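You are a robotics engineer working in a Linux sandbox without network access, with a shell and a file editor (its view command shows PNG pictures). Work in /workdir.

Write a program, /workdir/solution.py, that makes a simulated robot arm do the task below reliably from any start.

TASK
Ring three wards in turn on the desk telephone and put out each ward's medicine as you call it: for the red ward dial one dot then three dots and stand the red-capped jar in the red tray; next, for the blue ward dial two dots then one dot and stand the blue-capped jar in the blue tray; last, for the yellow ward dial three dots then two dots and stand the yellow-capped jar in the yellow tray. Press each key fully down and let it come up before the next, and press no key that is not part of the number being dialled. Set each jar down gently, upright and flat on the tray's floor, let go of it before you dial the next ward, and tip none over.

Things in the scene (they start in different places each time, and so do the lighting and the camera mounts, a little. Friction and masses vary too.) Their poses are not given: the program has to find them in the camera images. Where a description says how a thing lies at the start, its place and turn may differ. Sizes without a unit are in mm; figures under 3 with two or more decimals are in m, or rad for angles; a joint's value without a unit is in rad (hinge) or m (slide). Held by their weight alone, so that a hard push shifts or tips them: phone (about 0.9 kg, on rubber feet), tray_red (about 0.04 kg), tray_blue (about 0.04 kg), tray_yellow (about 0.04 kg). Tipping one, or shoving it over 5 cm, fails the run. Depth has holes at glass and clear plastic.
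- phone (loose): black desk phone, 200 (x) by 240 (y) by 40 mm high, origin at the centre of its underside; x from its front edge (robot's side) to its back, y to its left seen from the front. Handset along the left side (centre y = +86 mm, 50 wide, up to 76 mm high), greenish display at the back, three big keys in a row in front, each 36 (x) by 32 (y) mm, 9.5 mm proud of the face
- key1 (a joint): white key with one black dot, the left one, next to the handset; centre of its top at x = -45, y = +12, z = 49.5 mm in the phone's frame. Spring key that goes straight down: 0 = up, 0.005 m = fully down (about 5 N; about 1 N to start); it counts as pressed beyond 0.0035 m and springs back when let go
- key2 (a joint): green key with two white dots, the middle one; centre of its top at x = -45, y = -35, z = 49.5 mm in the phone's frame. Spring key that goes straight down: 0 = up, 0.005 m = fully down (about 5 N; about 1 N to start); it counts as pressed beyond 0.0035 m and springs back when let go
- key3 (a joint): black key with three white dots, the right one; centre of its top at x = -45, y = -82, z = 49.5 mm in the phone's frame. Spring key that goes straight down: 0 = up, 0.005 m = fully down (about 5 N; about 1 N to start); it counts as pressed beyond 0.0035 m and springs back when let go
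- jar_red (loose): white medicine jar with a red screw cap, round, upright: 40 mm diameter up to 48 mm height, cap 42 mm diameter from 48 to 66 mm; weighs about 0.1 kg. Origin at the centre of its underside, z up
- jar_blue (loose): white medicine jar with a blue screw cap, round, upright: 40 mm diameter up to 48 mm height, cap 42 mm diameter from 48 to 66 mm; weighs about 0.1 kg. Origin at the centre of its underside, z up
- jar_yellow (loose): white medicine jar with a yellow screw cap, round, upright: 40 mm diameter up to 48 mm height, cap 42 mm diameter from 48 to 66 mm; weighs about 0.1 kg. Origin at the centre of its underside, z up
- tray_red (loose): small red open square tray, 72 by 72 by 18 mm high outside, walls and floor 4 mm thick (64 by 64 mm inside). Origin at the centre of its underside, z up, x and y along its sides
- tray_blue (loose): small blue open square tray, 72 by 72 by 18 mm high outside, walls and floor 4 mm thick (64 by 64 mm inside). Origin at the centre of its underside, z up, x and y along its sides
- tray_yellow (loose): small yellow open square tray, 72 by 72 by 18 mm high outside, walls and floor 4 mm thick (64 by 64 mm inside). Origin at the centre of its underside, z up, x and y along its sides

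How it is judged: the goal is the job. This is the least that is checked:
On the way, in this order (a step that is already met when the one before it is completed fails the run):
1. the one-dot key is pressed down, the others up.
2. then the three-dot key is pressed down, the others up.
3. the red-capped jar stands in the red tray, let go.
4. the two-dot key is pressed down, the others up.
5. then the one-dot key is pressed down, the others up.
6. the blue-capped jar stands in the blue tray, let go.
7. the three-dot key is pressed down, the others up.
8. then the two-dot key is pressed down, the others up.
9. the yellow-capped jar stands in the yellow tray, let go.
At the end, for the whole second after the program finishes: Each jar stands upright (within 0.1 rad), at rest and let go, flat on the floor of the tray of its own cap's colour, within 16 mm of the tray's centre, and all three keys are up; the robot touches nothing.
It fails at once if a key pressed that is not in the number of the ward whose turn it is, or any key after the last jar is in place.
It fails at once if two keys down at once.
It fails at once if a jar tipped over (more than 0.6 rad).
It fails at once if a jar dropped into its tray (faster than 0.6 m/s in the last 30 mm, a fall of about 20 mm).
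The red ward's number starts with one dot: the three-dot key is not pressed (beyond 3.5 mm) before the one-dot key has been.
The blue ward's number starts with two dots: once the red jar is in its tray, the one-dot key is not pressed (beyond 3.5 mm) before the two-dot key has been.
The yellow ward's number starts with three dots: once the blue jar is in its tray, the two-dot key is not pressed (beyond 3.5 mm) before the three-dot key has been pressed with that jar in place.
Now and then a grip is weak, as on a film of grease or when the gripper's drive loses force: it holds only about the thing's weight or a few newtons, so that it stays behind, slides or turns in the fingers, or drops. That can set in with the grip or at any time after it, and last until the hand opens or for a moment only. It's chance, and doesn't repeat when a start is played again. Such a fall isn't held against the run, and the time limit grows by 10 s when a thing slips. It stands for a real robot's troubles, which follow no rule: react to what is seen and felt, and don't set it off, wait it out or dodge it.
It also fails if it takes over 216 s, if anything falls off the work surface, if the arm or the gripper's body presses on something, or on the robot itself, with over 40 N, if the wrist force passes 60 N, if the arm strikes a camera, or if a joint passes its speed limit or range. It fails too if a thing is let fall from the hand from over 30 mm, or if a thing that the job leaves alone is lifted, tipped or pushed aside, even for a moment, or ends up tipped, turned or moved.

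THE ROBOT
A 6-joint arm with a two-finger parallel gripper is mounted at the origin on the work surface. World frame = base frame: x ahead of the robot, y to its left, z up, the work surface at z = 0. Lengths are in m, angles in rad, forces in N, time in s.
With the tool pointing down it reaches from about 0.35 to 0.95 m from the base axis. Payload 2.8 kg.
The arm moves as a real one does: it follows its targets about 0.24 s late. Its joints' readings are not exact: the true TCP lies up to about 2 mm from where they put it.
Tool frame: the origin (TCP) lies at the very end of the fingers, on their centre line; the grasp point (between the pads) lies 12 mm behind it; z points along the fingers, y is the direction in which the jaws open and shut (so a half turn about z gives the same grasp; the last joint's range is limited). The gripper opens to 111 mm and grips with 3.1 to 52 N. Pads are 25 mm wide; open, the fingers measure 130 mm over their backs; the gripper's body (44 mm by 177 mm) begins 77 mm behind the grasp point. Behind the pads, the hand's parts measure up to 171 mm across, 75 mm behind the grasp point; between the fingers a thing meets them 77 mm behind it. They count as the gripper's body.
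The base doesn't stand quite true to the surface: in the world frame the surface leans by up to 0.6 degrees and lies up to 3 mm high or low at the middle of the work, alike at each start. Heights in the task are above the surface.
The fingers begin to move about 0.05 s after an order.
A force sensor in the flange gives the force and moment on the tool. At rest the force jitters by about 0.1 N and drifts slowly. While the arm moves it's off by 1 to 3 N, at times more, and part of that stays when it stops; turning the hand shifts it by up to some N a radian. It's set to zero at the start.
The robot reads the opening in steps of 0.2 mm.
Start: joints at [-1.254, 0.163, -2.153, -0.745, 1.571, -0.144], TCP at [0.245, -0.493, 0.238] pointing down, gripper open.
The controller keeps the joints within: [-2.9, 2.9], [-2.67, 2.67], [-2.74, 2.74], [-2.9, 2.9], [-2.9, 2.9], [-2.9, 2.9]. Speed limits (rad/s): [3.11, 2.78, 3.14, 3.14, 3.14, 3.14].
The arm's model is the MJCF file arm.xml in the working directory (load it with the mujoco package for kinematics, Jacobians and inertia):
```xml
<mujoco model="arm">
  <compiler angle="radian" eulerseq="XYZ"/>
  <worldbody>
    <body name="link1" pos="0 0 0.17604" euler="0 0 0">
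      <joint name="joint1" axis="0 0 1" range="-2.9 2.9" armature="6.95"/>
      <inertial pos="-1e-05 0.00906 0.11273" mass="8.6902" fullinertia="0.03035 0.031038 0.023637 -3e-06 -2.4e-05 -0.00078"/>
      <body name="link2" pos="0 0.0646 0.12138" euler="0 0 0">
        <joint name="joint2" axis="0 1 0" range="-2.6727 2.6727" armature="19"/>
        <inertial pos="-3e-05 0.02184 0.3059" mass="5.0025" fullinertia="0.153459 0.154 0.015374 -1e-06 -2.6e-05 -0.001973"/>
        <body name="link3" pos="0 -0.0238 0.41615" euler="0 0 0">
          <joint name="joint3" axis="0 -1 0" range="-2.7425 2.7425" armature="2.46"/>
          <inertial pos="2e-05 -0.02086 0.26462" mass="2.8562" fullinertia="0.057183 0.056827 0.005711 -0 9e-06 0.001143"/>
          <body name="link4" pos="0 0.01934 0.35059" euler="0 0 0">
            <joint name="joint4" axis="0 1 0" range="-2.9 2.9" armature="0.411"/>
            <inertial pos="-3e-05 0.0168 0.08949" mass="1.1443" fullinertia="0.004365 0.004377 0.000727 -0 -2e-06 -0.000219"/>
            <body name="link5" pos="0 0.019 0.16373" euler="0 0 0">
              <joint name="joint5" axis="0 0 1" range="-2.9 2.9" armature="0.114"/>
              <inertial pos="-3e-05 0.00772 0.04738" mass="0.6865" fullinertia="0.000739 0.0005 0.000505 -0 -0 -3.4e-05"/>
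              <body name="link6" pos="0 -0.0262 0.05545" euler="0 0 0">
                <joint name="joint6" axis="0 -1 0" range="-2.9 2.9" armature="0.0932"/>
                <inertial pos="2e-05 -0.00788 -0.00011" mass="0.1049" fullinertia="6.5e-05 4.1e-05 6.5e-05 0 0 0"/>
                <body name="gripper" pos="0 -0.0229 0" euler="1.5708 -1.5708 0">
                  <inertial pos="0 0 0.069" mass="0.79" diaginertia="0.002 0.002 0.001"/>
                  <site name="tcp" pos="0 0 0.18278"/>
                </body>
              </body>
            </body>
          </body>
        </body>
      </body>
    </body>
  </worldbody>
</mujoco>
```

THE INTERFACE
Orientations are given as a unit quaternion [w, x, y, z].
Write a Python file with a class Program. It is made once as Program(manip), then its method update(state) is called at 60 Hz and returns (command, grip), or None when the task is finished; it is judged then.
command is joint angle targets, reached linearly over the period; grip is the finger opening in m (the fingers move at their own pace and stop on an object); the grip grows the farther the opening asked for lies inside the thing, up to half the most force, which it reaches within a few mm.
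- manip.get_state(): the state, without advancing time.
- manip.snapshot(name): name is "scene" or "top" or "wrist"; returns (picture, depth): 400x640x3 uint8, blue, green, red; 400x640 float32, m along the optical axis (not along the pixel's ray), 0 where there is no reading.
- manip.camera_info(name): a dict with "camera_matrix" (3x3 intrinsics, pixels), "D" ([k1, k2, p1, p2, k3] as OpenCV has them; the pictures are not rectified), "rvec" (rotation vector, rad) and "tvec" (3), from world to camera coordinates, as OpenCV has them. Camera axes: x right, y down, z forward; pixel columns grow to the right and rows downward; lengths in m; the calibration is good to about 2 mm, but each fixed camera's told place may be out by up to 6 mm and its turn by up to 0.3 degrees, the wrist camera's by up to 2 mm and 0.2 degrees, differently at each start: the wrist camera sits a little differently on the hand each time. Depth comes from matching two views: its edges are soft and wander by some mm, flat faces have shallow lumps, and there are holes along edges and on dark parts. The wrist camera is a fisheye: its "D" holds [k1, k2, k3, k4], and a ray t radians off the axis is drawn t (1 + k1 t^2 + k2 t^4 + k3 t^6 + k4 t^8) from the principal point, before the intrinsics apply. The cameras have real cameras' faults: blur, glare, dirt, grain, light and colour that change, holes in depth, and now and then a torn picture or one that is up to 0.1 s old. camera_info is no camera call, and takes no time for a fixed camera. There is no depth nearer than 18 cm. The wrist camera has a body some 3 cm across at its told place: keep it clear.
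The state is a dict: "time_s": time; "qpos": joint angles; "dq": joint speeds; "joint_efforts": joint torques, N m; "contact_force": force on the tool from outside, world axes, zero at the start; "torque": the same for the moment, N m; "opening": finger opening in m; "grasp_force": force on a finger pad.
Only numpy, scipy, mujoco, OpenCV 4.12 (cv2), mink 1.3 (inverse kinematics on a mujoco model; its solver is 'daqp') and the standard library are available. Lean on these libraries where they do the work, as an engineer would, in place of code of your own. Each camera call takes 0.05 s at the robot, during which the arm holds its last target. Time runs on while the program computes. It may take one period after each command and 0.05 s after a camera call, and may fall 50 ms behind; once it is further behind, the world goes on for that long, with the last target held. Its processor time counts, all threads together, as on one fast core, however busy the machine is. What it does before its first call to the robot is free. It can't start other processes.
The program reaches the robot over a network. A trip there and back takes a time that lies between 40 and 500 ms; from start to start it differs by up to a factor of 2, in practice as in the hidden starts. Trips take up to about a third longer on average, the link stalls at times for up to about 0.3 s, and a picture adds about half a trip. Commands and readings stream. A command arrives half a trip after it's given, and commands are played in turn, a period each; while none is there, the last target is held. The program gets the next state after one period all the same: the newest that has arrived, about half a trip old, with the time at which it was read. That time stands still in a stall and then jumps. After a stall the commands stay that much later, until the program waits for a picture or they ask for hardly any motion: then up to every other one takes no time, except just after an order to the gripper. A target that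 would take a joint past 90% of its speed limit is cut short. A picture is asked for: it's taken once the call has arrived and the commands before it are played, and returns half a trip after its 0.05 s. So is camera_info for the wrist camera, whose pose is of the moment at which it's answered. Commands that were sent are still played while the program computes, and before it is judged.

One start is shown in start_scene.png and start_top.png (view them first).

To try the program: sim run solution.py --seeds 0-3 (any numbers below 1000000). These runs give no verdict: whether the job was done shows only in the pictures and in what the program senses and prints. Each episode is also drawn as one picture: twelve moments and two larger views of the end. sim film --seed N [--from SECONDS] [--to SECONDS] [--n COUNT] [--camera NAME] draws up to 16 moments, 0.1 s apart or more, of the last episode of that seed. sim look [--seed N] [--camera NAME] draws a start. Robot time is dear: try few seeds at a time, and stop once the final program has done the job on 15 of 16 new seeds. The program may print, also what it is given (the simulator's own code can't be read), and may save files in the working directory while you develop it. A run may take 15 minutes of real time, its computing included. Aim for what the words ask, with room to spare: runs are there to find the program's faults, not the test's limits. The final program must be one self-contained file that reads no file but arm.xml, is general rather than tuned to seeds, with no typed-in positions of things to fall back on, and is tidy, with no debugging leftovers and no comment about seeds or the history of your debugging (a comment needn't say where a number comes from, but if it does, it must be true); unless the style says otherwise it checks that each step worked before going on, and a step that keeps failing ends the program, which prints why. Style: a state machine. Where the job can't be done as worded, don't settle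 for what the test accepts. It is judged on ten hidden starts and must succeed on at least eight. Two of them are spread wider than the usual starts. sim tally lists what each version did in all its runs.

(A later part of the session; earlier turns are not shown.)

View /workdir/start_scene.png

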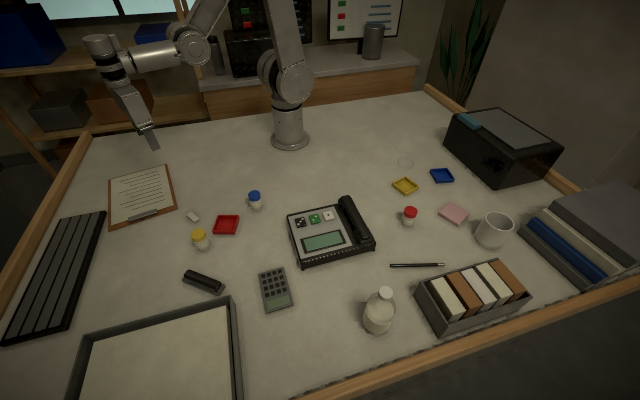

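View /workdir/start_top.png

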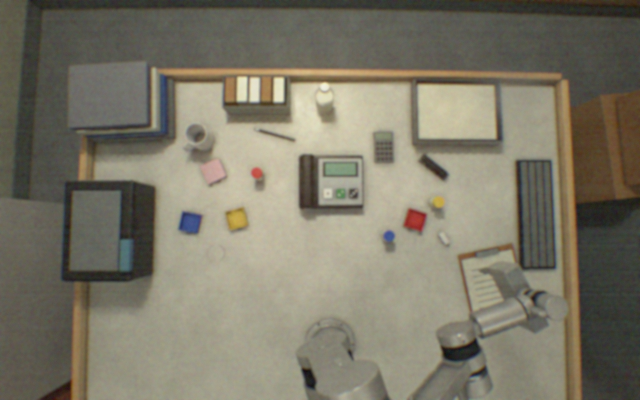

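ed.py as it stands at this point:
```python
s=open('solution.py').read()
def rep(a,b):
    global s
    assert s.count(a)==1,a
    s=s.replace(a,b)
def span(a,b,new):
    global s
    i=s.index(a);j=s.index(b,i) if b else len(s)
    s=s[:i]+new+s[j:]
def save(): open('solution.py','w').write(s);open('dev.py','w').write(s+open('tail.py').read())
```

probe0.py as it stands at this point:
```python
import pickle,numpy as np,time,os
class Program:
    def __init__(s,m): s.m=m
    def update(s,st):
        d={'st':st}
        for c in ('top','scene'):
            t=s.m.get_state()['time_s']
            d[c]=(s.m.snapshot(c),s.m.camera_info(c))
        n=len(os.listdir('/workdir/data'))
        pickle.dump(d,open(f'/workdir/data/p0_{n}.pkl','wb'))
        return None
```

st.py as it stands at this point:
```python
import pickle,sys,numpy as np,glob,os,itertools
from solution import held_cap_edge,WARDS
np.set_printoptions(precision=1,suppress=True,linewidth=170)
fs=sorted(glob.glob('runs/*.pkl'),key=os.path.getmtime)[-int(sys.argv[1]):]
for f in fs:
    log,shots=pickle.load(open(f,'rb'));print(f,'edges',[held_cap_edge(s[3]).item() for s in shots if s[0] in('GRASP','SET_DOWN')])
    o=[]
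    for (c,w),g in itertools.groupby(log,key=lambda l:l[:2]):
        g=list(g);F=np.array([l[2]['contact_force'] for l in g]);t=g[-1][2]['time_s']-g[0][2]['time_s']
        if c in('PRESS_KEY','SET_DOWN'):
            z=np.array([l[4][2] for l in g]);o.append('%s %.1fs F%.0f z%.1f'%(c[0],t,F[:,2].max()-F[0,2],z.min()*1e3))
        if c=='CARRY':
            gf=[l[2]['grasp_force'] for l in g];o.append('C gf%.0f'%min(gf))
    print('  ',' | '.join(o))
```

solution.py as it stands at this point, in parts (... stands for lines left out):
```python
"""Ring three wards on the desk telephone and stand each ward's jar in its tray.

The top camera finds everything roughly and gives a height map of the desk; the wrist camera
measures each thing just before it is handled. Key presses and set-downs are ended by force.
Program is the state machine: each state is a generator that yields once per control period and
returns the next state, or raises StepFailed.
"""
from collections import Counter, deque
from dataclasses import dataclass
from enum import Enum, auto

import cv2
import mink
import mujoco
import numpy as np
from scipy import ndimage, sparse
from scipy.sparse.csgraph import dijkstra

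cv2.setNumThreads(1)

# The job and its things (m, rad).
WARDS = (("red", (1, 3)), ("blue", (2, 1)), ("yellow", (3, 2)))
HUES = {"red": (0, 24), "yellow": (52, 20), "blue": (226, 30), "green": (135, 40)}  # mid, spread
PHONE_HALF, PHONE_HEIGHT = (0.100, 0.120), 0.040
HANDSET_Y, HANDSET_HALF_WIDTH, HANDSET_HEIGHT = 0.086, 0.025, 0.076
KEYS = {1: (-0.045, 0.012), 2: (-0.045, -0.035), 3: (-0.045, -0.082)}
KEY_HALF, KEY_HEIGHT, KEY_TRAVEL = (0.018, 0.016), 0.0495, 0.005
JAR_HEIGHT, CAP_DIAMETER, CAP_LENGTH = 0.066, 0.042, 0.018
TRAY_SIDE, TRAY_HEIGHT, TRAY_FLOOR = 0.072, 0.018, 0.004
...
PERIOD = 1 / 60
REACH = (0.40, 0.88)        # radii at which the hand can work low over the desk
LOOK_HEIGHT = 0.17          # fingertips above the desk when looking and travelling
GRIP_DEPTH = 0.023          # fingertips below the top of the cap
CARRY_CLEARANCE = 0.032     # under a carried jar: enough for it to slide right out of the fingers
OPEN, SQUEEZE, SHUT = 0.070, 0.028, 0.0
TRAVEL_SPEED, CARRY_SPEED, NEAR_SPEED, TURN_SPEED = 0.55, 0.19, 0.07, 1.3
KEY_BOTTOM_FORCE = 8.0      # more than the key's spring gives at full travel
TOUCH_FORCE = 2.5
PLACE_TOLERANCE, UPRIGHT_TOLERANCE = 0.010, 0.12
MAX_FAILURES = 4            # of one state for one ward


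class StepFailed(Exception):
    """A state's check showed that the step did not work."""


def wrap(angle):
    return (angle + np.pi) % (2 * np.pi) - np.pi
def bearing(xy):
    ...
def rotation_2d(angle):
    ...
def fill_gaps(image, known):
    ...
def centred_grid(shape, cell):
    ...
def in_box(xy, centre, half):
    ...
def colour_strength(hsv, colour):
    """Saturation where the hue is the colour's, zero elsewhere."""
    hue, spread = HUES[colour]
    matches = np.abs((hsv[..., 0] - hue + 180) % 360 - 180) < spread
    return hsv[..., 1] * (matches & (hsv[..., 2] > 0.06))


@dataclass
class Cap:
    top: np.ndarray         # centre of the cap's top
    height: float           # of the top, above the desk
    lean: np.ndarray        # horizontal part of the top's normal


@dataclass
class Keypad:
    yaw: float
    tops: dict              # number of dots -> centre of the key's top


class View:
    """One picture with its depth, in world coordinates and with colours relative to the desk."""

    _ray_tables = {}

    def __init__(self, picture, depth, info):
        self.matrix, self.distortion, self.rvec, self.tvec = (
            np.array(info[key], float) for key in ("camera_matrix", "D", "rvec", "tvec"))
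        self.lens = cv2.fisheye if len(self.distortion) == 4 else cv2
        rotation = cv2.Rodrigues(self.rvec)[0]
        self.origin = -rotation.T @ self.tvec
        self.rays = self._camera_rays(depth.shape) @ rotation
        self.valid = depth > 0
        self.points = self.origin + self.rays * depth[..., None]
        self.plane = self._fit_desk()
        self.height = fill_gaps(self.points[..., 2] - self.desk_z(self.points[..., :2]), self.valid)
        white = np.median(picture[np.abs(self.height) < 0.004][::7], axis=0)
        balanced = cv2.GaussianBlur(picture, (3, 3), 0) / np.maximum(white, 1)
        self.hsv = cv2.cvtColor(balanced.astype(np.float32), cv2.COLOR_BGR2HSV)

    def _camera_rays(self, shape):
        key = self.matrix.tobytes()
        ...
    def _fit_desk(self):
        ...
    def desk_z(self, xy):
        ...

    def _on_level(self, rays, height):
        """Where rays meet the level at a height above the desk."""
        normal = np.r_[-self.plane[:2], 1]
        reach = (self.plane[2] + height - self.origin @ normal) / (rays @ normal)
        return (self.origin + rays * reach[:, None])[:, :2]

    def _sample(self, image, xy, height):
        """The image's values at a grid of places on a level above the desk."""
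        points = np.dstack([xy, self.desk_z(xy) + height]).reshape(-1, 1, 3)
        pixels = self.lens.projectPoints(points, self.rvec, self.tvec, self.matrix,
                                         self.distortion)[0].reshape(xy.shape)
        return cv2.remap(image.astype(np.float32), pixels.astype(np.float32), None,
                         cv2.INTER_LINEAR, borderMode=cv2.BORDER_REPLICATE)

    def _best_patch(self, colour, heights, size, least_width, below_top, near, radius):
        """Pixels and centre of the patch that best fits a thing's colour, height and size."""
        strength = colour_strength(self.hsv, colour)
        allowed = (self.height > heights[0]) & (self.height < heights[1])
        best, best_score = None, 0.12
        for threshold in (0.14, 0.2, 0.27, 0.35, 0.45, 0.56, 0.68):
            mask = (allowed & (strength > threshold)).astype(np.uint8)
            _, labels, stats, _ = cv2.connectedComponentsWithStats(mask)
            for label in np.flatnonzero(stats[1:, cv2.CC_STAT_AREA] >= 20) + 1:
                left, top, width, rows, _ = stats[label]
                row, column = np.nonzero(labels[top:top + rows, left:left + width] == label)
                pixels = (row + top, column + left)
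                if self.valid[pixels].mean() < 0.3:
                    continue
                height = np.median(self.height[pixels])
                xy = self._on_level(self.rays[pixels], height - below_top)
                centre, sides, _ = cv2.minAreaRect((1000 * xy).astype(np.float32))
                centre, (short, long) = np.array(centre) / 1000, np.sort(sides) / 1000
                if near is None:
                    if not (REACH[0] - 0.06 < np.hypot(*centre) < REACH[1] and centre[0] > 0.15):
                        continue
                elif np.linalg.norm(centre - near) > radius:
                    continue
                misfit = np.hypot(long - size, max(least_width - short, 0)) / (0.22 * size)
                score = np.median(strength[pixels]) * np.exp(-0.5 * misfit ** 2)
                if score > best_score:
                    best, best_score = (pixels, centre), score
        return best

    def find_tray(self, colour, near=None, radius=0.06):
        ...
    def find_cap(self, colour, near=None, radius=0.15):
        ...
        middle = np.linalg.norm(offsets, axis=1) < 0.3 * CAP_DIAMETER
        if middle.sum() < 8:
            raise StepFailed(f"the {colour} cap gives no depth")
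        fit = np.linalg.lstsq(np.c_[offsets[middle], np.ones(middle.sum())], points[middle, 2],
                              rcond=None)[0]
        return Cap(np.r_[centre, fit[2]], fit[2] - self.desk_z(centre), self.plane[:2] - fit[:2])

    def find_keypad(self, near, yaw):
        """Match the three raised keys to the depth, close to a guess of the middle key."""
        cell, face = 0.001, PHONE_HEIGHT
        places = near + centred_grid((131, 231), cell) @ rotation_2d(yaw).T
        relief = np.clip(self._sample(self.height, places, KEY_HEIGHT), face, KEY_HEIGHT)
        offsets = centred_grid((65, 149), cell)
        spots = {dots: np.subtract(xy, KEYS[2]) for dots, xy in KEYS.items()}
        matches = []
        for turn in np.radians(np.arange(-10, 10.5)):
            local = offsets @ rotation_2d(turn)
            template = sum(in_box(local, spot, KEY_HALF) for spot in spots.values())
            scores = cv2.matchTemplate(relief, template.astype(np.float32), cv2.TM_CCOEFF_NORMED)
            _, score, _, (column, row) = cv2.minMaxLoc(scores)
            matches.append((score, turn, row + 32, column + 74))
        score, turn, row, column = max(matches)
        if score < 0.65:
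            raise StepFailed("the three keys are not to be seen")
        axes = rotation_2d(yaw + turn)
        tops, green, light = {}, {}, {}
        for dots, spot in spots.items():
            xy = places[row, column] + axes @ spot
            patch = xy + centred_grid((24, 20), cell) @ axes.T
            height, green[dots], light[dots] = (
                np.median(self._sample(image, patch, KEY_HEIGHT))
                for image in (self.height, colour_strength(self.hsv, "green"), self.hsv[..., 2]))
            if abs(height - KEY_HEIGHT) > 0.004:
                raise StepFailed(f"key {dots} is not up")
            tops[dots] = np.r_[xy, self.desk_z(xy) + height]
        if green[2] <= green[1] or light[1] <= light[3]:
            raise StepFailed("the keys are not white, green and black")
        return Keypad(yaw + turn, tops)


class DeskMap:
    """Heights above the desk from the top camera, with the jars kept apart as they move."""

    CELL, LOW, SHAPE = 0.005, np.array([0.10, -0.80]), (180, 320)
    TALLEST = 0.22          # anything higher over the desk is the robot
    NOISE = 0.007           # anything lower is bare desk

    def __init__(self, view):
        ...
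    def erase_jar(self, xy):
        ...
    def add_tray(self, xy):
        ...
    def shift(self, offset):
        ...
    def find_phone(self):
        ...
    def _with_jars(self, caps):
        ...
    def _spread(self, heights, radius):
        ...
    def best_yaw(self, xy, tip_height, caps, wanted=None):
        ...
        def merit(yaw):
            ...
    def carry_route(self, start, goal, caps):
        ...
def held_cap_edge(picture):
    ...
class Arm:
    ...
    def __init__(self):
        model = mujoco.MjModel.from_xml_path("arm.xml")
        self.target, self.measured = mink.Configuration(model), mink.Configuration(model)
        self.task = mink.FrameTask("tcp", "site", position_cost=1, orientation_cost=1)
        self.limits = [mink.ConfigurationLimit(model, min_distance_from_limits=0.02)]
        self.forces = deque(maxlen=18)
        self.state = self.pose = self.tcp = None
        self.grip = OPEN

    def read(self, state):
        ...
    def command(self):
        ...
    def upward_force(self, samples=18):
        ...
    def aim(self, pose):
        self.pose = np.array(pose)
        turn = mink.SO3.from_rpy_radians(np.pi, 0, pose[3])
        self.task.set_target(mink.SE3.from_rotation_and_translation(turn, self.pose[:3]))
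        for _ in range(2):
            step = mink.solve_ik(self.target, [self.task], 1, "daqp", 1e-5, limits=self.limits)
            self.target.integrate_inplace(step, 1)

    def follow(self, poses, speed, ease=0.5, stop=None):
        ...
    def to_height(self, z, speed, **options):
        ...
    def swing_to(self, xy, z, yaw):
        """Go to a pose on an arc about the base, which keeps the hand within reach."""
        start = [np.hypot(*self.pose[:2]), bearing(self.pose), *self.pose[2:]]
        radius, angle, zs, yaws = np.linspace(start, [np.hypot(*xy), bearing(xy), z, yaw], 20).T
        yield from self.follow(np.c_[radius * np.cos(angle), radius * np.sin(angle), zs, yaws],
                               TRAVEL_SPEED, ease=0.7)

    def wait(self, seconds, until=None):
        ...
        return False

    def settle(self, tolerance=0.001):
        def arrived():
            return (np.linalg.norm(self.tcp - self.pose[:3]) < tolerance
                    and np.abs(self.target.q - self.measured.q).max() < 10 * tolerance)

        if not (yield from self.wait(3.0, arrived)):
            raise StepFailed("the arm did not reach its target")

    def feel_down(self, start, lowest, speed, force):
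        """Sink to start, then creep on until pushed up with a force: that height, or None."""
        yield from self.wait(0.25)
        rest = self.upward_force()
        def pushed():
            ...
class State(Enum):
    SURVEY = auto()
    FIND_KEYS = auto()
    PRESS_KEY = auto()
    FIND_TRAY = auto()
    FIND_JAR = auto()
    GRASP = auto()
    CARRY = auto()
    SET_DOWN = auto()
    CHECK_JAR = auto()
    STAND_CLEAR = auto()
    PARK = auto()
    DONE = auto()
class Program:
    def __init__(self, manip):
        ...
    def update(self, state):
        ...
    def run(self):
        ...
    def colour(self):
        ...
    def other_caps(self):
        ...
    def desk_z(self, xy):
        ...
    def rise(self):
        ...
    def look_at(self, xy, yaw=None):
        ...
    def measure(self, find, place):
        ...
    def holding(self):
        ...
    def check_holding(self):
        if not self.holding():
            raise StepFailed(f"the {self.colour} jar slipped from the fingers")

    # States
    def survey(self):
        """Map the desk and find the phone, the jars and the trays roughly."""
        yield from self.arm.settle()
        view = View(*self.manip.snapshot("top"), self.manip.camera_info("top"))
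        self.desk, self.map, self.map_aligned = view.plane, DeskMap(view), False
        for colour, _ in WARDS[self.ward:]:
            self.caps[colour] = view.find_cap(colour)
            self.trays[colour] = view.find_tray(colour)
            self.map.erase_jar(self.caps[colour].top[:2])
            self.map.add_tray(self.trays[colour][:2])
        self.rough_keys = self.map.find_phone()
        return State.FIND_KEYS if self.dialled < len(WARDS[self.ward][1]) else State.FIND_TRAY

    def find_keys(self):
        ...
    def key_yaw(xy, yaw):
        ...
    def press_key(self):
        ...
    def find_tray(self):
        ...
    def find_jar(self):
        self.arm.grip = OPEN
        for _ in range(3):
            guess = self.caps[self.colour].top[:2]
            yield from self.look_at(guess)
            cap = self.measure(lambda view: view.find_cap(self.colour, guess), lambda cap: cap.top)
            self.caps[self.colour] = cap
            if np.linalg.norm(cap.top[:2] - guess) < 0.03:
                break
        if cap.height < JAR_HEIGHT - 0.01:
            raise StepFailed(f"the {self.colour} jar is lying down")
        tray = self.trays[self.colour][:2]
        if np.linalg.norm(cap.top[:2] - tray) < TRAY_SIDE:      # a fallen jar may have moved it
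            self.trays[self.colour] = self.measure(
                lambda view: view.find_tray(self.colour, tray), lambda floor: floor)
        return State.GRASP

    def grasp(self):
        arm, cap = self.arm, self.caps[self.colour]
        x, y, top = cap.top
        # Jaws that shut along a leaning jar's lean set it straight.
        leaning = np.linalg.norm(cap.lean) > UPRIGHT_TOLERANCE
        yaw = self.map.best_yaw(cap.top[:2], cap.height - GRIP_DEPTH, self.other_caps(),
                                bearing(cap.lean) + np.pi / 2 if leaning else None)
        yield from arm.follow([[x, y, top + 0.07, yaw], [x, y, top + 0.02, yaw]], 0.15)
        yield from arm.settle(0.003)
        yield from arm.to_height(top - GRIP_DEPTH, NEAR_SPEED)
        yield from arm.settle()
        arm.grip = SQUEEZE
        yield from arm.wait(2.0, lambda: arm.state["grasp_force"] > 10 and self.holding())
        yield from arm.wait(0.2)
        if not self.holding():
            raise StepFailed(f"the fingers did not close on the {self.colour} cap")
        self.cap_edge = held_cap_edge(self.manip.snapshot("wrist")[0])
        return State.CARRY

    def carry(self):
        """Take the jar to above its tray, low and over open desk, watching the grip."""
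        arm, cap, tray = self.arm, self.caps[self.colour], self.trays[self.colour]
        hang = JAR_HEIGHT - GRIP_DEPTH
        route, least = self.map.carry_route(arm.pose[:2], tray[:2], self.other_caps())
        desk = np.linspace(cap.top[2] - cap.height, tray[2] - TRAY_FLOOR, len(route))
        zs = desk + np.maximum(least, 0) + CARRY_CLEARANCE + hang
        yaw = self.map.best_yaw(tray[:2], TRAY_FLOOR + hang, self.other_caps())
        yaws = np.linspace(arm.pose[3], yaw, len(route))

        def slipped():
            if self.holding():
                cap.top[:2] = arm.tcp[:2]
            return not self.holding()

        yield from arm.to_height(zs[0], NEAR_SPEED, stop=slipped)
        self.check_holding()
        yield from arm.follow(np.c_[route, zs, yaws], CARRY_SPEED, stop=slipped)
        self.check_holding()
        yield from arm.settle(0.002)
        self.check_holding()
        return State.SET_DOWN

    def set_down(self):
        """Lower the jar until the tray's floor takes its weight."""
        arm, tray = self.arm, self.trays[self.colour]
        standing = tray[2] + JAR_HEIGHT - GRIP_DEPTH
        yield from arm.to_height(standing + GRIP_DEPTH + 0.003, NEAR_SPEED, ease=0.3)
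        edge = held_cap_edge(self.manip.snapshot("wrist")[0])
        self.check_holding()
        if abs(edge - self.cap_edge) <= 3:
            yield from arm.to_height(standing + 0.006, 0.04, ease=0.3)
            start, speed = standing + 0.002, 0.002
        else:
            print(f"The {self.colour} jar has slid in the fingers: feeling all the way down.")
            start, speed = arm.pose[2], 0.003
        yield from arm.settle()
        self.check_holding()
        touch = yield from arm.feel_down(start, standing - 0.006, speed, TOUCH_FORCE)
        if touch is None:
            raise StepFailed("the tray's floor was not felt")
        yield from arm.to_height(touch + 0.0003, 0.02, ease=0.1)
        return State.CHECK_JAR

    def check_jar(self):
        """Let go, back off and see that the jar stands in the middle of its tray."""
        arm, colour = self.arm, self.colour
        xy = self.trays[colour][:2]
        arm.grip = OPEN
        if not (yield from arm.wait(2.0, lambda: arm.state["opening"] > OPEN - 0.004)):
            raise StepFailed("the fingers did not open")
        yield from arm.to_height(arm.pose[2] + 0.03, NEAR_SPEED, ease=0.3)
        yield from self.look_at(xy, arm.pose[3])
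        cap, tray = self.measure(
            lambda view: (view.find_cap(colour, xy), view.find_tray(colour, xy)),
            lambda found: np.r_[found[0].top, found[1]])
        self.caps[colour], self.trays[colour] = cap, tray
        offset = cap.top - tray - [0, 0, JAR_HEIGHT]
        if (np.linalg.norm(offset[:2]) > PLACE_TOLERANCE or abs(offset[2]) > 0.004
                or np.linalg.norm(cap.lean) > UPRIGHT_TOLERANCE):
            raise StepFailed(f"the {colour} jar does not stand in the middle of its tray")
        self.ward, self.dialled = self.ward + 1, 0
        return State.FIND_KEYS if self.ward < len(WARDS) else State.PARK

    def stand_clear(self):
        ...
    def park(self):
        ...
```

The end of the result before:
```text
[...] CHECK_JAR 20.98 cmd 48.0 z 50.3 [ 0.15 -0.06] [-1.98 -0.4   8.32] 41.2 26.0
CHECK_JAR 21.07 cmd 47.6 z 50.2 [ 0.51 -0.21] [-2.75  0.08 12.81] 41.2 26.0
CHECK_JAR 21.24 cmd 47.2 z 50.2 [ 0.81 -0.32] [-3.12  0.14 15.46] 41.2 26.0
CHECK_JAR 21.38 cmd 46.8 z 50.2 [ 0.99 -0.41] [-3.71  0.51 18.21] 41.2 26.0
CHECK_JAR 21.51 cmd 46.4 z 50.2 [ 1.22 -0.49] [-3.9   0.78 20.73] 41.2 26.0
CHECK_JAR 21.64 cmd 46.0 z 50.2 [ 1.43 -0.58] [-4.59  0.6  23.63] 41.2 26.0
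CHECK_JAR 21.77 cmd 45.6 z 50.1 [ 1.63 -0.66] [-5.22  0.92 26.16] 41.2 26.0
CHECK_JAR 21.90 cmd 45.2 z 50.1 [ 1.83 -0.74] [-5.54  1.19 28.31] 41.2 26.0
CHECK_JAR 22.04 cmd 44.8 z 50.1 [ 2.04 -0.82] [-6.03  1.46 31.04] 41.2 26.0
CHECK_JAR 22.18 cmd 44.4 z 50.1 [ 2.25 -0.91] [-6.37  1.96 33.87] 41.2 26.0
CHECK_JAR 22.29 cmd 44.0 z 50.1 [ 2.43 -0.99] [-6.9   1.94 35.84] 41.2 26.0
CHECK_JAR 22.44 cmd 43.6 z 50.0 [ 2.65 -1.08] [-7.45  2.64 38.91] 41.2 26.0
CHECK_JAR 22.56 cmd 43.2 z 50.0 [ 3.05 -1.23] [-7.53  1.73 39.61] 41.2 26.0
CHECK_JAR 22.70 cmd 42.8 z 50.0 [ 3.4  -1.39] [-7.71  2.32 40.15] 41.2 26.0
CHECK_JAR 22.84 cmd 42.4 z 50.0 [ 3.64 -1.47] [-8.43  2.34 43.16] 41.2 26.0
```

```bash
cd /workdir; python3 - <<'E'
from ed import *
rep(''', "blue": (226, 30), "green": (135, 40)}  # mid, spread''',''', "blue": (226, 30)}     # degrees: middle, spread''')
span('        tops, green, light = {}','        return Keypad','''        tops = {}
        for dots, spot in spots.items():
            xy = places[row, column] + axes @ spot
            patch = xy + centred_grid((24, 20), cell) @ axes.T
            height = np.median(self._heights_at(patch, KEY_HEIGHT))
            if abs(height - KEY_HEIGHT) > 0.004:
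                raise StepFailed(f"key {dots} is not up")
            tops[dots] = np.r_[xy, self.desk_z(xy) + height]
''')
rep('''    def _sample(self, image, xy, height):
        """The image's values at a grid of places on a level above the desk."""
        points = np.dstack([xy, self.desk_z(xy) + height])''','''    def _heights_at(self, xy, level):
        """The heights seen towards a grid of places on a level above the desk."""
        points = np.dstack([xy, self.desk_z(xy) + level])''')
rep('cv2.remap(image.astype','cv2.remap(self.height.astype')
rep('self._sample(self.height, places, KEY_HEIGHT)','self._heights_at(places, KEY_HEIGHT)')
rep('''                misfit = np.hypot(long - size, max(least_width - short, 0)) / (0.22 * size)
''','''                blur = 0.004 + 0.008 * np.linalg.norm(self.origin - np.r_[centre, height])
                misfit = np.hypot(long - size, max(least_width - short, 0)) / blur
''')
rep('''        self.task = mink.FrameTask("tcp", "site", position_cost=1, orientation_cost=1)
''','''        # Close to the base, where the elbow meets its limit, the hand leans rather than falls short.
        self.task = mink.FrameTask("tcp", "site", position_cost=1, orientation_cost=0.02)
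''')
rep('"daqp", 1e-5','"daqp", 1e-7')
rep('''        if not (yield from self.wait(3.0, arrived)):
            raise''','''        yield from self.wait(2.5, arrived)
        if np.linalg.norm(self.tcp - self.pose[:3]) > tolerance + 0.003:
            raise''')
rep('''        yield from self.follow(np.c_[radius * np''','''        hop = min(0.05, 0.08 * abs(angle[-1] - angle[0]))
        zs = zs + hop * np.sin(np.linspace(0, np.pi, len(zs)))
        yield from self.follow(np.c_[radius * np''')
rep('''        """Go to a pose on an arc about the base, which keeps the hand within reach."""''','''        """Go to a pose on an arc about the base, a little higher midway if it is far."""''')
rep('''        if not self.holding():
            raise StepFailed(f"the fingers did not close on the {self.colour} cap")
        self.cap_edge = held_cap_edge(self.manip.snapshot("wrist")[0])
''','''        self.cap_edge = held_cap_edge(self.manip.snapshot("wrist")[0])
        yield
        if not self.holding():
            raise StepFailed(f"the fingers did not close on the {self.colour} cap")
        if arm.state["grasp_force"] < FIRM_GRIP:
            raise StepFailed(f"the grip on the {self.colour} jar is weak")
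''')
rep('arm.state["grasp_force"] > 10 and','arm.state["grasp_force"] > FIRM_GRIP and')
rep('yield from arm.wait(2.0, lambda: arm.state["grasp_force"]','yield from arm.wait(1.5, lambda: arm.state["grasp_force"]')
rep('TOUCH_FORCE = 2.5\n','TOUCH_FORCE = 2.5\nFIRM_GRIP = 15.0\n')
rep('''        yield from arm.to_height(standing + GRIP_DEPTH + 0.003, NEAR_SPEED, ease=0.3)
''','''        # Creep past the height at which emptied fingers would land on the cap of a fallen jar.
        for margin, speed in ((0.004, NEAR_SPEED), (-0.004, 0.006)):
            yield from arm.to_height(standing + GRIP_DEPTH + margin, speed, ease=0.2,
                                     stop=lambda: not self.holding())
            self.check_holding()
''')
rep('''        self.check_holding()
        if abs(edge''','''        yield
        self.check_holding()
        if abs(edge''')
rep('PLACE_TOLERANCE, UPRIGHT_TOLERANCE = 0.010, 0.12','PLACE_TOLERANCE, UPRIGHT_TOLERANCE = 0.011, 0.10')
rep('MAX_FAILURES = 4 ','MAX_FAILURES = 5 ')
save()
E
sed -i 's/len(os.listdir(.\/workdir\/data.))/"%d_%d"%(time.time(),np.random.default_rng().integers(1e6))/' probe0.py; sim run probe0.py --seeds 20-39 | tail -1
cat > t7.py <<'E'
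import solution,re
src=open('solution.py').read().replace("                if score > best_score:","                LOG.append((score,centre))\n                if score > best_score:")
G={'LOG':[],'__name__':'solution'};exec(src,G)
import pickle,glob,numpy as np
np.set_printoptions(precision=3,suppress=True,linewidth=170)
allp=[]
for f in sorted(glob.glob('data/p0_*')):
    D=pickle.load(open(f,'rb'));res={}
    for cam in('top','scene'):
        v=G['View'](*D[cam][0],D[cam][1]);o=[]
        if cam=='top': k,y=G['DeskMap'](v).find_phone()
        for c in('red','blue','yellow'):
            for fn in('find_cap','find_tray'):
                G['LOG'].clear()
                try: r=getattr(v,fn)(c);p=(r.top if fn=='find_cap' else r)[:2]
                except G['StepFailed'] as e: o.append('  MISS   ');continue
                if cam=='top':res[c,fn]=p;allp.append(p)
                L=G['LOG'];s=max(l[0] for l in L);s2=max([l[0] for l in L if np.linalg.norm(l[1]-p)>.04]+[0])
                o.append('%.2f/%.2f'%(s,s2)+('!' if np.linalg.norm(p-res.get((c,fn),p))>.025 else ''))
        print(f[8:20].ljust(12),cam.ljust(5),*o,*((k,round(y,2)) if cam=='top' else ()))
allp=np.array(allp);r=np.hypot(*allp.T);print(allp.min(0),allp.max(0),r.min(),r.max())
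E
python3 t7.py
```

```text
20 run
0.pkl        top   0.52/0.00 0.64/0.15 0.39/0.00 0.54/0.00 0.48/0.00 0.55/0.00 [ 0.577 -0.042] -0.26
0.pkl        scene 0.58/0.00 0.53/0.00 0.48/0.15 0.56/0.00 0.53/0.00 0.25/0.00
1.pkl        top   0.50/0.25 0.54/0.01 0.48/0.15 0.31/0.00 0.49/0.04 0.53/0.03 [ 0.44  -0.055] 0.0
1.pkl        scene 0.64/0.27 0.73/0.00 0.65/0.00   MISS    0.60/0.00 0.58/0.00
10.pkl       top   0.26/0.00 0.26/0.00 0.43/0.17 0.43/0.00 0.28/0.00 0.36/0.00 [0.464 0.037] -0.52
10.pkl       scene 0.37/0.20 0.50/0.01 0.67/0.00 0.74/0.00 0.32/0.20 0.63/0.00
11.pkl       top   0.50/0.00 0.56/0.07 0.52/0.21 0.56/0.00 0.48/0.00 0.36/0.00 [0.492 0.098] -0.26
11.pkl       scene 0.61/0.00 0.60/0.01 0.62/0.00 0.59/0.00 0.43/0.00 0.50/0.00
12.pkl       top   0.31/0.00 0.55/0.01 0.34/0.17 0.56/0.00 0.30/0.00 0.51/0.00 [ 0.547 -0.017] -0.26
12.pkl       scene 0.63/0.17 0.63/0.00 0.49/0.00 0.63/0.00 0.55/0.41 0.60/0.00
1799219340_5 top   0.47/0.00 0.46/0.02 0.43/0.15 0.56/0.00 0.50/0.00 0.54/0.00 [ 0.528 -0.064] 0.09
1799219340_5 scene 0.52/0.00 0.45/0.06 0.59/0.21 0.52/0.02 0.43/0.00 0.47/0.00
1799219340_6 top   0.45/0.33 0.50/0.00 0.43/0.15 0.48/0.00 0.45/0.00 0.54/0.00 [ 0.637 -0.076] -0.09
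1799219340_6 scene 0.74/0.00 0.77/0.00 0.71/0.00 0.70/0.00 0.61/0.35 0.62/0.00
1799219341_2 top   0.49/0.00 0.60/0.00 0.57/0.21 0.62/0.01 0.45/0.00 0.49/0.00 [ 0.62  -0.075] 0.0
1799219341_2 scene 0.65/0.46 0.74/0.00 0.67/0.00 0.73/0.00 0.47/0.10 0.57/0.02
1799219341_6 top   0.55/0.00 0.58/0.06 0.56/0.19 0.62/0.00 0.35/0.00 0.48/0.00 [ 0.455 -0.033] 0.35
1799219341_6 scene 0.69/0.48 0.74/0.25 0.31/0.00 0.49/0.00 0.60/0.43 0.56/0.05
1799219347_1 top   0.46/0.00 0.51/0.00 0.45/0.06 0.46/0.00 0.39/0.00 0.51/0.00 [ 0.478 -0.169] 0.09
1799219347_1 scene 0.70/0.00 0.65/0.00 0.64/0.12 0.55/0.00 0.54/0.00 0.60/0.00
1799219348_1 top   0.60/0.00 0.67/0.00 0.51/0.14 0.65/0.00 0.44/0.01 0.41/0.00 [0.442 0.009] -0.09
1799219348_1 scene 0.67/0.00 0.67/0.00 0.59/0.00 0.63/0.00 0.52/0.00 0.47/0.00
1799219348_4 top   0.52/0.01 0.63/0.07 0.45/0.24 0.52/0.00 0.48/0.00 0.55/0.00 [0.568 0.001] 0.09
1799219348_4 scene 0.62/0.18 0.65/0.01 0.58/0.00 0.64/0.00 0.50/0.00 0.56/0.00
1799219348_4 top   0.49/0.00 0.61/0.13 0.49/0.07 0.58/0.00 0.45/0.00 0.51/0.00 [0.505 0.028] -0.17
1799219348_4 scene 0.59/0.00 0.53/0.14 0.64/0.00 0.62/0.00 0.54/0.00 0.61/0.00
1799219355_1 top   0.48/0.00 0.63/0.01 0.50/0.18 0.59/0.00 0.46/0.00 0.54/0.00 [ 0.553 -0.104] 0.09
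1799219355_1 scene 0.26/0.00 0.62/0.00 0.64/0.00 0.22/0.00 0.31/0.00 0.54/0.00
1799219355_3 top   0.49/0.01 0.65/0.00 0.47/0.12 0.45/0.00 0.44/0.00 0.56/0.00 [ 0.505 -0.04 ] 0.0
1799219355_3 scene 0.25/0.00 0.43/0.00 0.45/0.04 0.25/0.00 0.22/0.00 0.43/0.00
1799219355_7 top   0.29/0.00 0.54/0.13 0.52/0.22 0.58/0.00 0.47/0.00 0.54/0.00 [0.516 0.03 ] 0.26
1799219355_7 scene 0.63/0.00 0.64/0.13 0.67/0.00 0.64/0.00 0.55/0.00 0.57/0.00
1799219355_8 top   0.55/0.00 0.55/0.06 0.52/0.27 0.63/0.00 0.48/0.00 0.57/0.00 [0.505 0.03 ] 0.0
1799219355_8 scene 0.70/0.00 0.68/0.00 0.65/0.00 0.72/0.00 0.59/0.19 0.57/0.00
1799219363_3 top   0.56/0.00 0.61/0.03 0.52/0.24 0.56/0.00 0.49/0.00 0.49/0.00 [ 0.516 -0.02 ] 0.26
1799219363_3 scene 0.44/0.00 0.52/0.03 0.62/0.10 0.69/0.00 0.28/0.00 0.56/0.00
1799219363_4 top   0.52/0.00 0.58/0.03 0.20/0.15   MISS    0.35/0.00 0.54/0.00 [0.442 0.059] -0.09
1799219363_4 scene 0.58/0.34 0.57/0.01 0.44/0.00 0.36/0.00 0.57/0.34 0.56/0.00
1799219364_1 top   0.50/0.00 0.59/0.09 0.54/0.11 0.61/0.00 0.46/0.00 0.53/0.00 [ 0.585 -0.078] 0.35
1799219364_1 scene 0.75/0.61 0.73/0.02 0.56/0.00 0.63/0.00 0.64/0.40 0.65/0.00
1799219364_8 top   0.50/0.00 0.62/0.16 0.51/0.08 0.59/0.00 0.49/0.00 0.55/0.00 [ 0.437 -0.121] -0.09
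1799219364_8 scene 0.45/0.00 0.58/0.02 0.57/0.00 0.50/0.00 0.39/0.00 0.45/0.00
1799219372_2 top   0.45/0.00 0.61/0.07 0.51/0.01 0.58/0.00 0.46/0.00 0.49/0.00 [ 0.587 -0.026] -0.09
1799219372_2 scene 0.50/0.00 0.48/0.00 0.54/0.22 0.62/0.00 0.45/0.00 0.46/0.00
1799219372_8 top   0.47/0.00 0.58/0.11 0.50/0.00 0.19/0.00 0.44/0.13 0.49/0.04 [ 0.615 -0.108] 0.35
1799219372_8 scene 0.69/0.00 0.82/0.00 0.32/0.00 0.55/0.00 0.61/0.46 0.36/0.00
1799219372_8 top   0.46/0.00 0.52/0.08 0.49/0.18 0.57/0.00 0.46/0.00 0.49/0.00 [0.543 0.046] 0.09
1799219372_8 scene 0.60/0.00 0.68/0.13 0.66/0.00 0.66/0.00 0.59/0.00 0.63/0.00
1799219373_5 top   0.13/0.00 0.32/0.00 0.21/0.10 0.36/0.00 0.32/0.00 0.44/0.00 [ 0.441 -0.045] 0.26
1799219373_5 scene 0.70/0.26 0.71/0.00 0.55/0.00 0.53/0.00 0.57/0.24 0.54/0.00
2.pkl        top   0.36/0.00 0.66/0.00 0.49/0.21 0.64/0.00 0.43/0.08 0.58/0.00 [ 0.593 -0.084] 0.09
2.pkl        scene 0.68/0.35 0.69/0.01 0.31/0.00 0.48/0.00 0.62/0.18 0.66/0.02
3.pkl        top   0.53/0.00 0.60/0.00 0.43/0.11 0.45/0.00 0.45/0.00 0.55/0.00 [ 0.624 -0.038] -0.44
3.pkl        scene 0.62/0.00 0.65/0.00 0.34/0.00 0.43/0.00 0.29/0.00 0.58/0.00
4.pkl        top   0.45/0.00 0.61/0.05 0.45/0.07 0.30/0.00 0.36/0.02 0.53/0.00 [0.571 0.003] -0.35
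4.pkl        scene 0.62/0.30 0.72/0.00 0.67/0.00 0.43/0.00 0.48/0.45 0.63/0.00
5.pkl        top   0.53/0.00 0.60/0.14 0.52/0.20 0.59/0.00 0.48/0.00 0.57/0.00 [ 0.467 -0.032] -0.26
5.pkl        scene 0.44/0.00 0.58/0.00 0.52/0.04 0.61/0.00 0.49/0.00 0.52/0.00
6.pkl        top   0.54/0.00 0.63/0.01 0.52/0.09 0.56/0.00 0.45/0.09 0.52/0.00 [ 0.484 -0.013] -0.52
6.pkl        scene 0.68/0.16 0.68/0.00 0.76/0.00 0.69/0.00 0.59/0.01 0.61/0.00
7.pkl        top   0.55/0.18 0.69/0.00 0.54/0.00 0.40/0.00 0.52/0.00 0.58/0.00 [ 0.478 -0.014] 0.09
7.pkl        scene 0.39/0.14 0.66/0.00 0.60/0.00 0.45/0.00 0.49/0.00 0.51/0.00
8.pkl        top   0.45/0.00 0.42/0.00 0.42/0.00 0.46/0.00 0.38/0.00 0.51/0.00 [ 0.626 -0.055] 0.26
8.pkl        scene 0.61/0.00 0.48/0.00 0.41/0.00 0.65/0.00 0.38/0.17 0.52/0.00
9.pkl        top   0.48/0.00 0.55/0.01 0.50/0.17 0.56/0.00 0.43/0.00 0.52/0.00 [ 0.495 -0.013] 0.35
9.pkl        scene 0.62/0.00 0.38/0.02 0.64/0.00 0.63/0.00 0.36/0.00 0.45/0.00
[ 0.306 -0.512] [0.676 0.525] 0.4297018669094294 0.7225431878255328
```

```bash
cd /workdir; python3 - <<'E'
from ed import *
span('    def _best_patch','    def find_keypad','''    def patches(self, colour, shape):
        """All patches of a colour that could be a thing of this shape, at several thresholds."""
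        strength = colour_strength(self.hsv, colour)
        allowed = (self.height > shape.heights[0]) & (self.height < shape.heights[1])
        found = []
        for threshold in (0.1, 0.14, 0.2, 0.27, 0.35, 0.45, 0.56, 0.68):
            mask = (allowed & (strength > threshold)).astype(np.uint8)
            _, labels, stats, _ = cv2.connectedComponentsWithStats(mask)
            for label in np.flatnonzero(stats[1:, cv2.CC_STAT_AREA] >= 20) + 1:
                left, top, width, rows, _ = stats[label]
                row, column = np.nonzero(labels[top:top + rows, left:left + width] == label)
                pixels = (row + top, column + left)
                if self.valid[pixels].mean() < 0.2:
                    continue
                height = np.median(self.height[pixels])
                xy = self._on_level(self.rays[pixels], height + shape.outline_rise)
                centre, sides, _ = cv2.minAreaRect((1000 * xy).astype(np.float32))
                centre, (short, long) = np.array(centre) / 1000, np.sort(sides) / 1000
                blur = 0.004 + 0.008 * np.linalg.norm(self.origin - np.r_[centre, height])
                misfit = np.hypot(long - shape.length, max(shape.least_width - short, 0)) / blur
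                score = np.median(strength[pixels]) * np.exp(-0.5 * misfit ** 2)
                if score > 0.05:
                    found.append(Patch(score, centre, height, pixels))
        return found

    def _best_patch(self, colour, shape, near, radius):
        close = [patch for patch in self.patches(colour, shape)
                 if patch.score > 0.12 and np.linalg.norm(patch.centre - near) < radius]
        if not close:
            raise StepFailed(f"the {colour} {shape.name} is not to be seen")
        return max(close, key=lambda patch: patch.score)

    def find_tray(self, colour, near):
        """The centre of the tray's floor."""
        centre = self._best_patch(colour, TRAY_SHAPE, near, 0.06).centre
        return np.r_[centre, self.desk_z(centre) + TRAY_FLOOR]

    def find_cap(self, colour, near, radius):
        patch = self._best_patch(colour, CAP_SHAPE, near, radius)
        points = self.points[patch.pixels][self.valid[patch.pixels]]
        offsets = points[:, :2] - patch.centre
        middle = np.linalg.norm(offsets, axis=1) < 0.3 * CAP_DIAMETER
        if middle.sum() < 50:
            raise StepFailed(f"the {colour} cap gives no depth")
        fit = np.linalg.lstsq(np.c_[offsets[middle], np.ones(middle.sum())], points[middle, 2],
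                              rcond=None)[0]
        return Cap(np.r_[patch.centre, fit[2]], fit[2] - self.desk_z(patch.centre),
                   self.plane[:2] - fit[:2])

''')
rep('''@dataclass
class Cap:''','''@dataclass
class Shape:
    name: str
    heights: tuple          # between which its coloured part lies above the desk
    length: float           # of its outline seen from above
    least_width: float
    outline_rise: float     # of the outline's level over the patch's median height


CAP_SHAPE = Shape("jar", (0.028, 0.15), CAP_DIAMETER, 0.034, -0.003)
TRAY_SHAPE = Shape("tray", (-0.01, 0.028), TRAY_SIDE, 0.068, 0.007)


@dataclass
class Patch:
    score: float
    centre: np.ndarray
    height: float
    pixels: tuple


@dataclass
class Cap:''')
rep('''class DeskMap:''','''def locate(views, colour, shape):
    """The patch within reach that the fixed cameras together believe in most."""
    seen = [[patch for patch in view.patches(colour, shape)
             if patch.centre[0] > 0.15 and 0.33 < np.hypot(*patch.centre) < REACH[1]]
            for view in views]

    def best_near(centre):
        groups = ([patch for patch in patches if np.linalg.norm(patch.centre - centre) < 0.03]
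                  for patches in seen)
        return [max(group, key=lambda patch: patch.score) for group in groups if group]

    def belief(group):
        return sum(patch.score for patch in group)

    best = max((best_near(patch.centre) for patches in seen for patch in patches),
               key=belief, default=[])
    if belief(best) < 0.2:
        raise StepFailed(f"the {colour} {shape.name} is not to be seen")
    return best[0]


class DeskMap:''')
span('        view = View(*self.manip.snapshot("top")','        self.rough_keys = self.map','''        views = [View(*self.manip.snapshot(name), self.manip.camera_info(name))
                 for name in ("top", "scene")]
        self.desk, self.map, self.map_aligned = views[0].plane, DeskMap(views[0]), False
        for colour, _ in WARDS[self.ward:]:
            cap, tray = locate(views, colour, CAP_SHAPE), locate(views, colour, TRAY_SHAPE)
            self.caps[colour] = Cap(np.r_[cap.centre, self.desk_z(cap.centre) + cap.height],
                                    cap.height, np.zeros(2))
            self.trays[colour] = np.r_[tray.centre, self.desk_z(tray.centre) + TRAY_FLOOR]
            self.map.erase_jar(cap.centre)
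            self.map.add_tray(tray.centre)
''')
rep('''            cap = self.measure(lambda view: view.find_cap(self.colour, guess), lambda cap: cap.top)
''','''            cap = self.measure(lambda view: view.find_cap(self.colour, guess, 0.15),
                               lambda cap: cap.top)
''')
rep('view.find_cap(colour, xy)','view.find_cap(colour, xy, 0.06)')
save()
E
cat > t7.py <<'E'
src=open('solution.py').read().replace("    if belief(best) < 0.2:","    LOG.append((belief(best),len(best),max([belief(best_near(p.centre)) for ps in seen for p in ps if np.linalg.norm(p.centre-best[0].centre)>.06]+[0])))\n    if belief(best) < 0.2:")
G={'LOG':[],'__name__':'solution'};exec(src,G)
import pickle,glob,numpy as np,time
for f in sorted(glob.glob('data/p0_*')):
    D=pickle.load(open(f,'rb'));t=time.time();vs=[G['View'](*D[c][0],D[c][1]) for c in('top','scene')];G['LOG'].clear()
    for c in('red','blue','yellow'):
        for s in('CAP_SHAPE','TRAY_SHAPE'): G['locate'](vs,c,G[s])
    print(f[8:20].ljust(12),*['%.2f(%d)/%.2f'%l for l in G['LOG']],'%.2f'%(time.time()-t))
E
python3 t7.py; sim run dev.py --seeds 7-10; python3 st.py 4
```

```text
0.pkl        1.10(2)/0.00 1.16(2)/0.25 0.83(2)/0.08 1.10(2)/0.00 1.01(2)/0.00 0.80(2)/0.00 0.47
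1.pkl        1.12(2)/0.12 1.28(2)/0.09 1.10(2)/0.00 0.31(1)/0.00 1.05(2)/0.00 1.11(2)/0.00 0.43
10.pkl       0.62(2)/0.08 0.76(2)/0.00 1.10(2)/0.00 1.17(2)/0.00 0.60(2)/0.09 0.99(2)/0.00 0.36
11.pkl       1.08(2)/0.00 1.16(2)/0.07 1.09(2)/0.00 1.15(2)/0.00 0.89(2)/0.00 0.86(2)/0.00 0.34
12.pkl       0.88(2)/0.10 1.18(2)/0.00 0.82(2)/0.16 1.18(2)/0.00 0.78(2)/0.33 1.12(2)/0.00 0.40
1799219340_5 0.99(2)/0.00 0.92(2)/0.06 1.01(2)/0.10 1.07(2)/0.00 0.93(2)/0.00 1.01(2)/0.00 0.35
1799219340_6 1.17(2)/0.16 1.27(2)/0.05 1.13(2)/0.00 1.17(2)/0.00 1.05(2)/0.22 1.15(2)/0.00 0.41
1799219341_2 1.12(2)/0.39 1.33(2)/0.00 1.23(2)/0.05 1.35(2)/0.00 0.93(2)/0.00 1.06(2)/0.00 0.42
1799219341_6 1.24(2)/0.25 1.31(2)/0.25 0.87(2)/0.00 1.11(2)/0.00 0.92(2)/0.09 1.03(2)/0.07 0.40
1799219347_1 1.07(2)/0.00 1.16(2)/0.12 1.06(2)/0.00 1.01(2)/0.00 0.93(2)/0.00 1.11(2)/0.00 0.37
1799219348_1 1.26(2)/0.00 1.34(2)/0.10 1.10(2)/0.00 1.28(2)/0.00 0.95(2)/0.05 0.88(2)/0.00 0.38
1799219348_4 1.14(2)/0.08 1.29(2)/0.07 1.03(2)/0.06 1.15(2)/0.00 0.95(2)/0.00 1.11(2)/0.00 0.37
1799219348_4 1.00(2)/0.00 1.14(2)/0.28 1.12(2)/0.00 1.20(2)/0.00 0.98(2)/0.00 1.12(2)/0.00 0.37
1799219355_1 0.70(2)/0.00 1.25(2)/0.18 1.10(2)/0.06 0.81(2)/0.00 0.75(2)/0.00 1.09(2)/0.00 0.37
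1799219355_3 0.74(2)/0.00 1.08(2)/0.06 0.92(2)/0.00 0.69(2)/0.00 0.67(2)/0.00 0.99(2)/0.00 0.34
1799219355_7 0.92(2)/0.00 1.17(2)/0.28 1.18(2)/0.00 1.22(2)/0.00 1.02(2)/0.00 1.11(2)/0.00 0.39
1799219355_8 1.23(2)/0.00 1.23(2)/0.06 1.15(2)/0.09 1.35(2)/0.05 1.06(2)/0.12 1.14(2)/0.00 0.37
1799219363_3 0.99(2)/0.00 1.13(2)/0.00 1.14(2)/0.06 1.26(2)/0.00 0.76(2)/0.00 1.05(2)/0.00 0.36
1799219363_4 1.10(2)/0.22 1.15(2)/0.16 0.63(2)/0.05 0.52(2)/0.00 0.89(2)/0.25 1.10(2)/0.00 0.58
1799219364_1 1.23(2)/0.29 1.32(2)/0.12 1.06(2)/0.00 1.24(2)/0.00 1.09(2)/0.37 1.19(2)/0.00 0.52
1799219364_8 0.94(2)/0.00 1.21(2)/0.16 1.06(2)/0.00 1.09(2)/0.00 0.84(2)/0.00 1.00(2)/0.00 0.42
1799219372_2 0.93(2)/0.00 1.09(2)/0.09 1.02(2)/0.21 1.19(2)/0.00 0.84(2)/0.00 0.96(2)/0.00 0.37
1799219372_8 1.05(2)/0.06 1.39(2)/0.11 0.83(2)/0.00 0.74(2)/0.00 0.98(2)/0.11 0.85(2)/0.00 0.43
1799219372_8 1.05(2)/0.00 1.20(2)/0.27 1.13(2)/0.06 1.23(2)/0.00 0.99(2)/0.00 1.12(2)/0.00 0.38
1799219373_5 0.85(2)/0.20 1.03(2)/0.05 0.76(2)/0.08 0.90(2)/0.00 0.86(2)/0.07 0.97(2)/0.00 0.40
2.pkl        1.04(2)/0.25 1.35(2)/0.21 0.80(2)/0.06 1.12(2)/0.00 1.00(2)/0.18 1.23(2)/0.07 0.52
3.pkl        1.13(2)/0.00 1.25(2)/0.00 0.78(2)/0.05 0.88(2)/0.00 0.72(2)/0.00 1.13(2)/0.00 0.41
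4.pkl        1.03(2)/0.27 1.32(2)/0.00 1.09(2)/0.00 0.73(2)/0.00 0.84(2)/0.29 1.16(2)/0.00 0.44
5.pkl        0.98(2)/0.00 1.18(2)/0.14 0.99(2)/0.09 1.20(2)/0.00 0.93(2)/0.00 1.09(2)/0.00 0.38
6.pkl        1.22(2)/0.11 1.30(2)/0.10 1.27(2)/0.00 1.24(2)/0.00 1.01(2)/0.12 1.12(2)/0.00 0.37
7.pkl        0.90(2)/0.05 1.35(2)/0.09 1.09(2)/0.05 0.85(2)/0.00 0.98(2)/0.00 1.09(2)/0.00 0.37
8.pkl        1.06(2)/0.07 0.89(2)/0.00 0.83(2)/0.00 1.12(2)/0.09 0.76(2)/0.15 1.03(2)/0.00 0.36
9.pkl        1.10(2)/0.00 0.93(2)/0.00 1.14(2)/0.00 1.19(2)/0.00 0.78(2)/0.00 0.96(2)/0.00 0.38
seed 7: ran (128.8 s, 0.81 s of it while the program computed)
  peaks (forces smoothed over 0.04 s; joint_speed as a share of its limit): {'wrist_N': 21.07, 'joint_speed': 0.35}
  printed:
    red offset [-0.519  -0.9952 -0.4399] lean [-0.0049  0.0037]
    blue offset [ 0.7496 -0.032  -0.6191] lean [-0.0251  0.0082]
    yellow offset [-0.3316  0.2444 -0.4627] lean [-0.0103 -0.    ]
    All three wards are rung and their jars stand in their trays.
    SURVEY@0 FIND_KEYS@0 PRESS_KEY@3 PRESS_KEY@15 FIND_TRAY@20 FIND_JAR@23 GRASP@26 CARRY@31 SET_DOWN@34 CHECK_JAR@40 FIND_KEYS@43 PRESS_KEY@46 PRESS_KEY@53 FIND_TRAY@58 FIND_JAR@62 GRASP@66 CARRY@70 SET_DOWN@78 CHECK_JAR@84 FIND_KEYS@88 PRESS_KEY@90 PRESS_KEY@97 FIND_TRAY@103 FIND_JAR@106 GRASP@109 CARRY@114 SET_DOWN@117 CHECK_JAR@123 PARK@126 
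    saved 219610_198
seed 8: ran (140.67 s, 0.75 s of it while the program computed)
  peaks (forces smoothed over 0.04 s; joint_speed as a share of its limit): {'wrist_N': 20.46, 'joint_speed': 0.36}
  printed:
    red offset [2.025  0.8409 0.0164] lean [-0.0059 -0.0119]
    blue offset [ 2.1026  0.6841 -0.4045] lean [-0.0038 -0.0094]
    yellow offset [ 2.2418  0.5633 -0.1435] lean [-0.0127 -0.0158]
    All three wards are rung and their jars stand in their trays.
    SURVEY@0 FIND_KEYS@0 PRESS_KEY@4 PRESS_KEY@14 FIND_TRAY@20 FIND_JAR@23 GRASP@27 CARRY@32 SET_DOWN@39 CHECK_JAR@45 FIND_KEYS@48 PRESS_KEY@51 PRESS_KEY@58 FIND_TRAY@63 FIND_JAR@67 GRASP@70 CARRY@76 SET_DOWN@84 CHECK_JAR@91 FIND_KEYS@94 PRESS_KEY@97 PRESS_KEY@104 FIND_TRAY@110 FIND_JAR@113 GRASP@117 CARRY@122 SET_DOWN@129 CHECK_JAR@135 PARK@138 
    saved 219623_388
seed 9: ran (145.0 s, 0.74 s of it while the program computed)
  peaks (forces smoothed over 0.04 s; joint_speed as a share of its limit): {'wrist_N': 16.98, 'joint_speed': 0.29}
  printed:
    red offset [ 1.704   0.2929 -0.3516] lean [-0.0133  0.0023]
    blue offset [-0.5994 -1.0157 -1.9627] lean [-0.0134  0.0152]
    yellow offset [ 0.5443 -4.4476 -0.4181] lean [0.0002 0.0086]
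    All three wards are rung and their jars stand in their trays.
    SURVEY@0 FIND_KEYS@0 PRESS_KEY@4 PRESS_KEY@15 FIND_TRAY@21 FIND_JAR@25 GRASP@28 CARRY@34 SET_DOWN@40 CHECK_JAR@46 FIND_KEYS@49 PRESS_KEY@53 PRESS_KEY@59 FIND_TRAY@65 FIND_JAR@69 GRASP@73 CARRY@79 SET_DOWN@88 CHECK_JAR@96 FIND_KEYS@99 PRESS_KEY@102 PRESS_KEY@110 FIND_TRAY@116 FIND_JAR@119 GRASP@122 CARRY@127 SET_DOWN@133 CHECK_JAR@139 PARK@142 
    saved 219625_945
seed 10: ran (126.45 s, 0.82 s of it while the program computed)
  peaks (forces smoothed over 0.04 s; joint_speed as a share of its limit): {'wrist_N': 18.49, 'joint_speed': 0.32}
  printed:
    red offset [ 0.7569  0.4379 -0.2987] lean [-0.0083 -0.0019]
    blue offset [ 2.3768 -0.0107 -0.3202] lean [-0.007   0.0008]
    yellow offset [-0.8484  1.836  -0.0734] lean [-0.0166  0.0049]
    All three wards are rung and their jars stand in their trays.
    SURVEY@0 FIND_KEYS@0 PRESS_KEY@4 PRESS_KEY@13 FIND_TRAY@19 FIND_JAR@22 GRASP@25 CARRY@30 SET_DOWN@37 CHECK_JAR@43 FIND_KEYS@46 PRESS_KEY@49 PRESS_KEY@56 FIND_TRAY@61 FIND_JAR@64 GRASP@67 CARRY@72 SET_DOWN@76 CHECK_JAR@83 FIND_KEYS@86 PRESS_KEY@89 PRESS_KEY@95 FIND_TRAY@101 FIND_JAR@104 GRASP@107 CARRY@112 SET_DOWN@114 CHECK_JAR@121 PARK@124 
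    saved 219606_711
seed 7 drawn, picture: /workdir/pics/film_46_7.png
seed 8 drawn, picture: /workdir/pics/film_46_8.png
seed 9 drawn, picture: /workdir/pics/film_46_9.png
seed 10 drawn, picture: /workdir/pics/film_46_10.png
4 run
runs/219606_711.pkl edges [85, 85, 83, 84, 87, 87]
   P 15.1s F14 z47.4 | C gf26 | S 6.2s F9 z50.8 | P 12.0s F16 z47.5 | C gf26 | S 6.5s F10 z48.7 | P 11.9s F16 z47.3 | C gf26 | S 6.3s F8 z51.5
runs/219610_198.pkl edges [83, 82, 83, 83, 83, 85]
   P 16.7s F17 z47.4 | C gf26 | S 6.4s F6 z50.7 | P 12.1s F17 z47.6 | C gf26 | S 6.3s F9 z53.6 | P 12.6s F18 z47.4 | C gf26 | S 6.4s F9 z53.2
runs/219623_388.pkl edges [85, 84, 83, 84, 85, 87]
   P 16.1s F17 z47.4 | C gf26 | S 6.5s F8 z51.3 | P 12.0s F19 z47.5 | C gf7 | S 6.8s F8 z49.7 | P 12.7s F18 z47.5 | C gf26 | S 6.4s F9 z49.6
runs/219625_945.pkl edges [85, 84, 84, 85, 86, 86]
   P 17.5s F15 z46.9 | C gf26 | S 6.4s F9 z53.0 | P 12.6s F17 z47.1 | C gf26 | S 7.2s F7 z50.1 | P 13.2s F15 z47.0 | C gf26 | S 6.4s F9 z50.6
```

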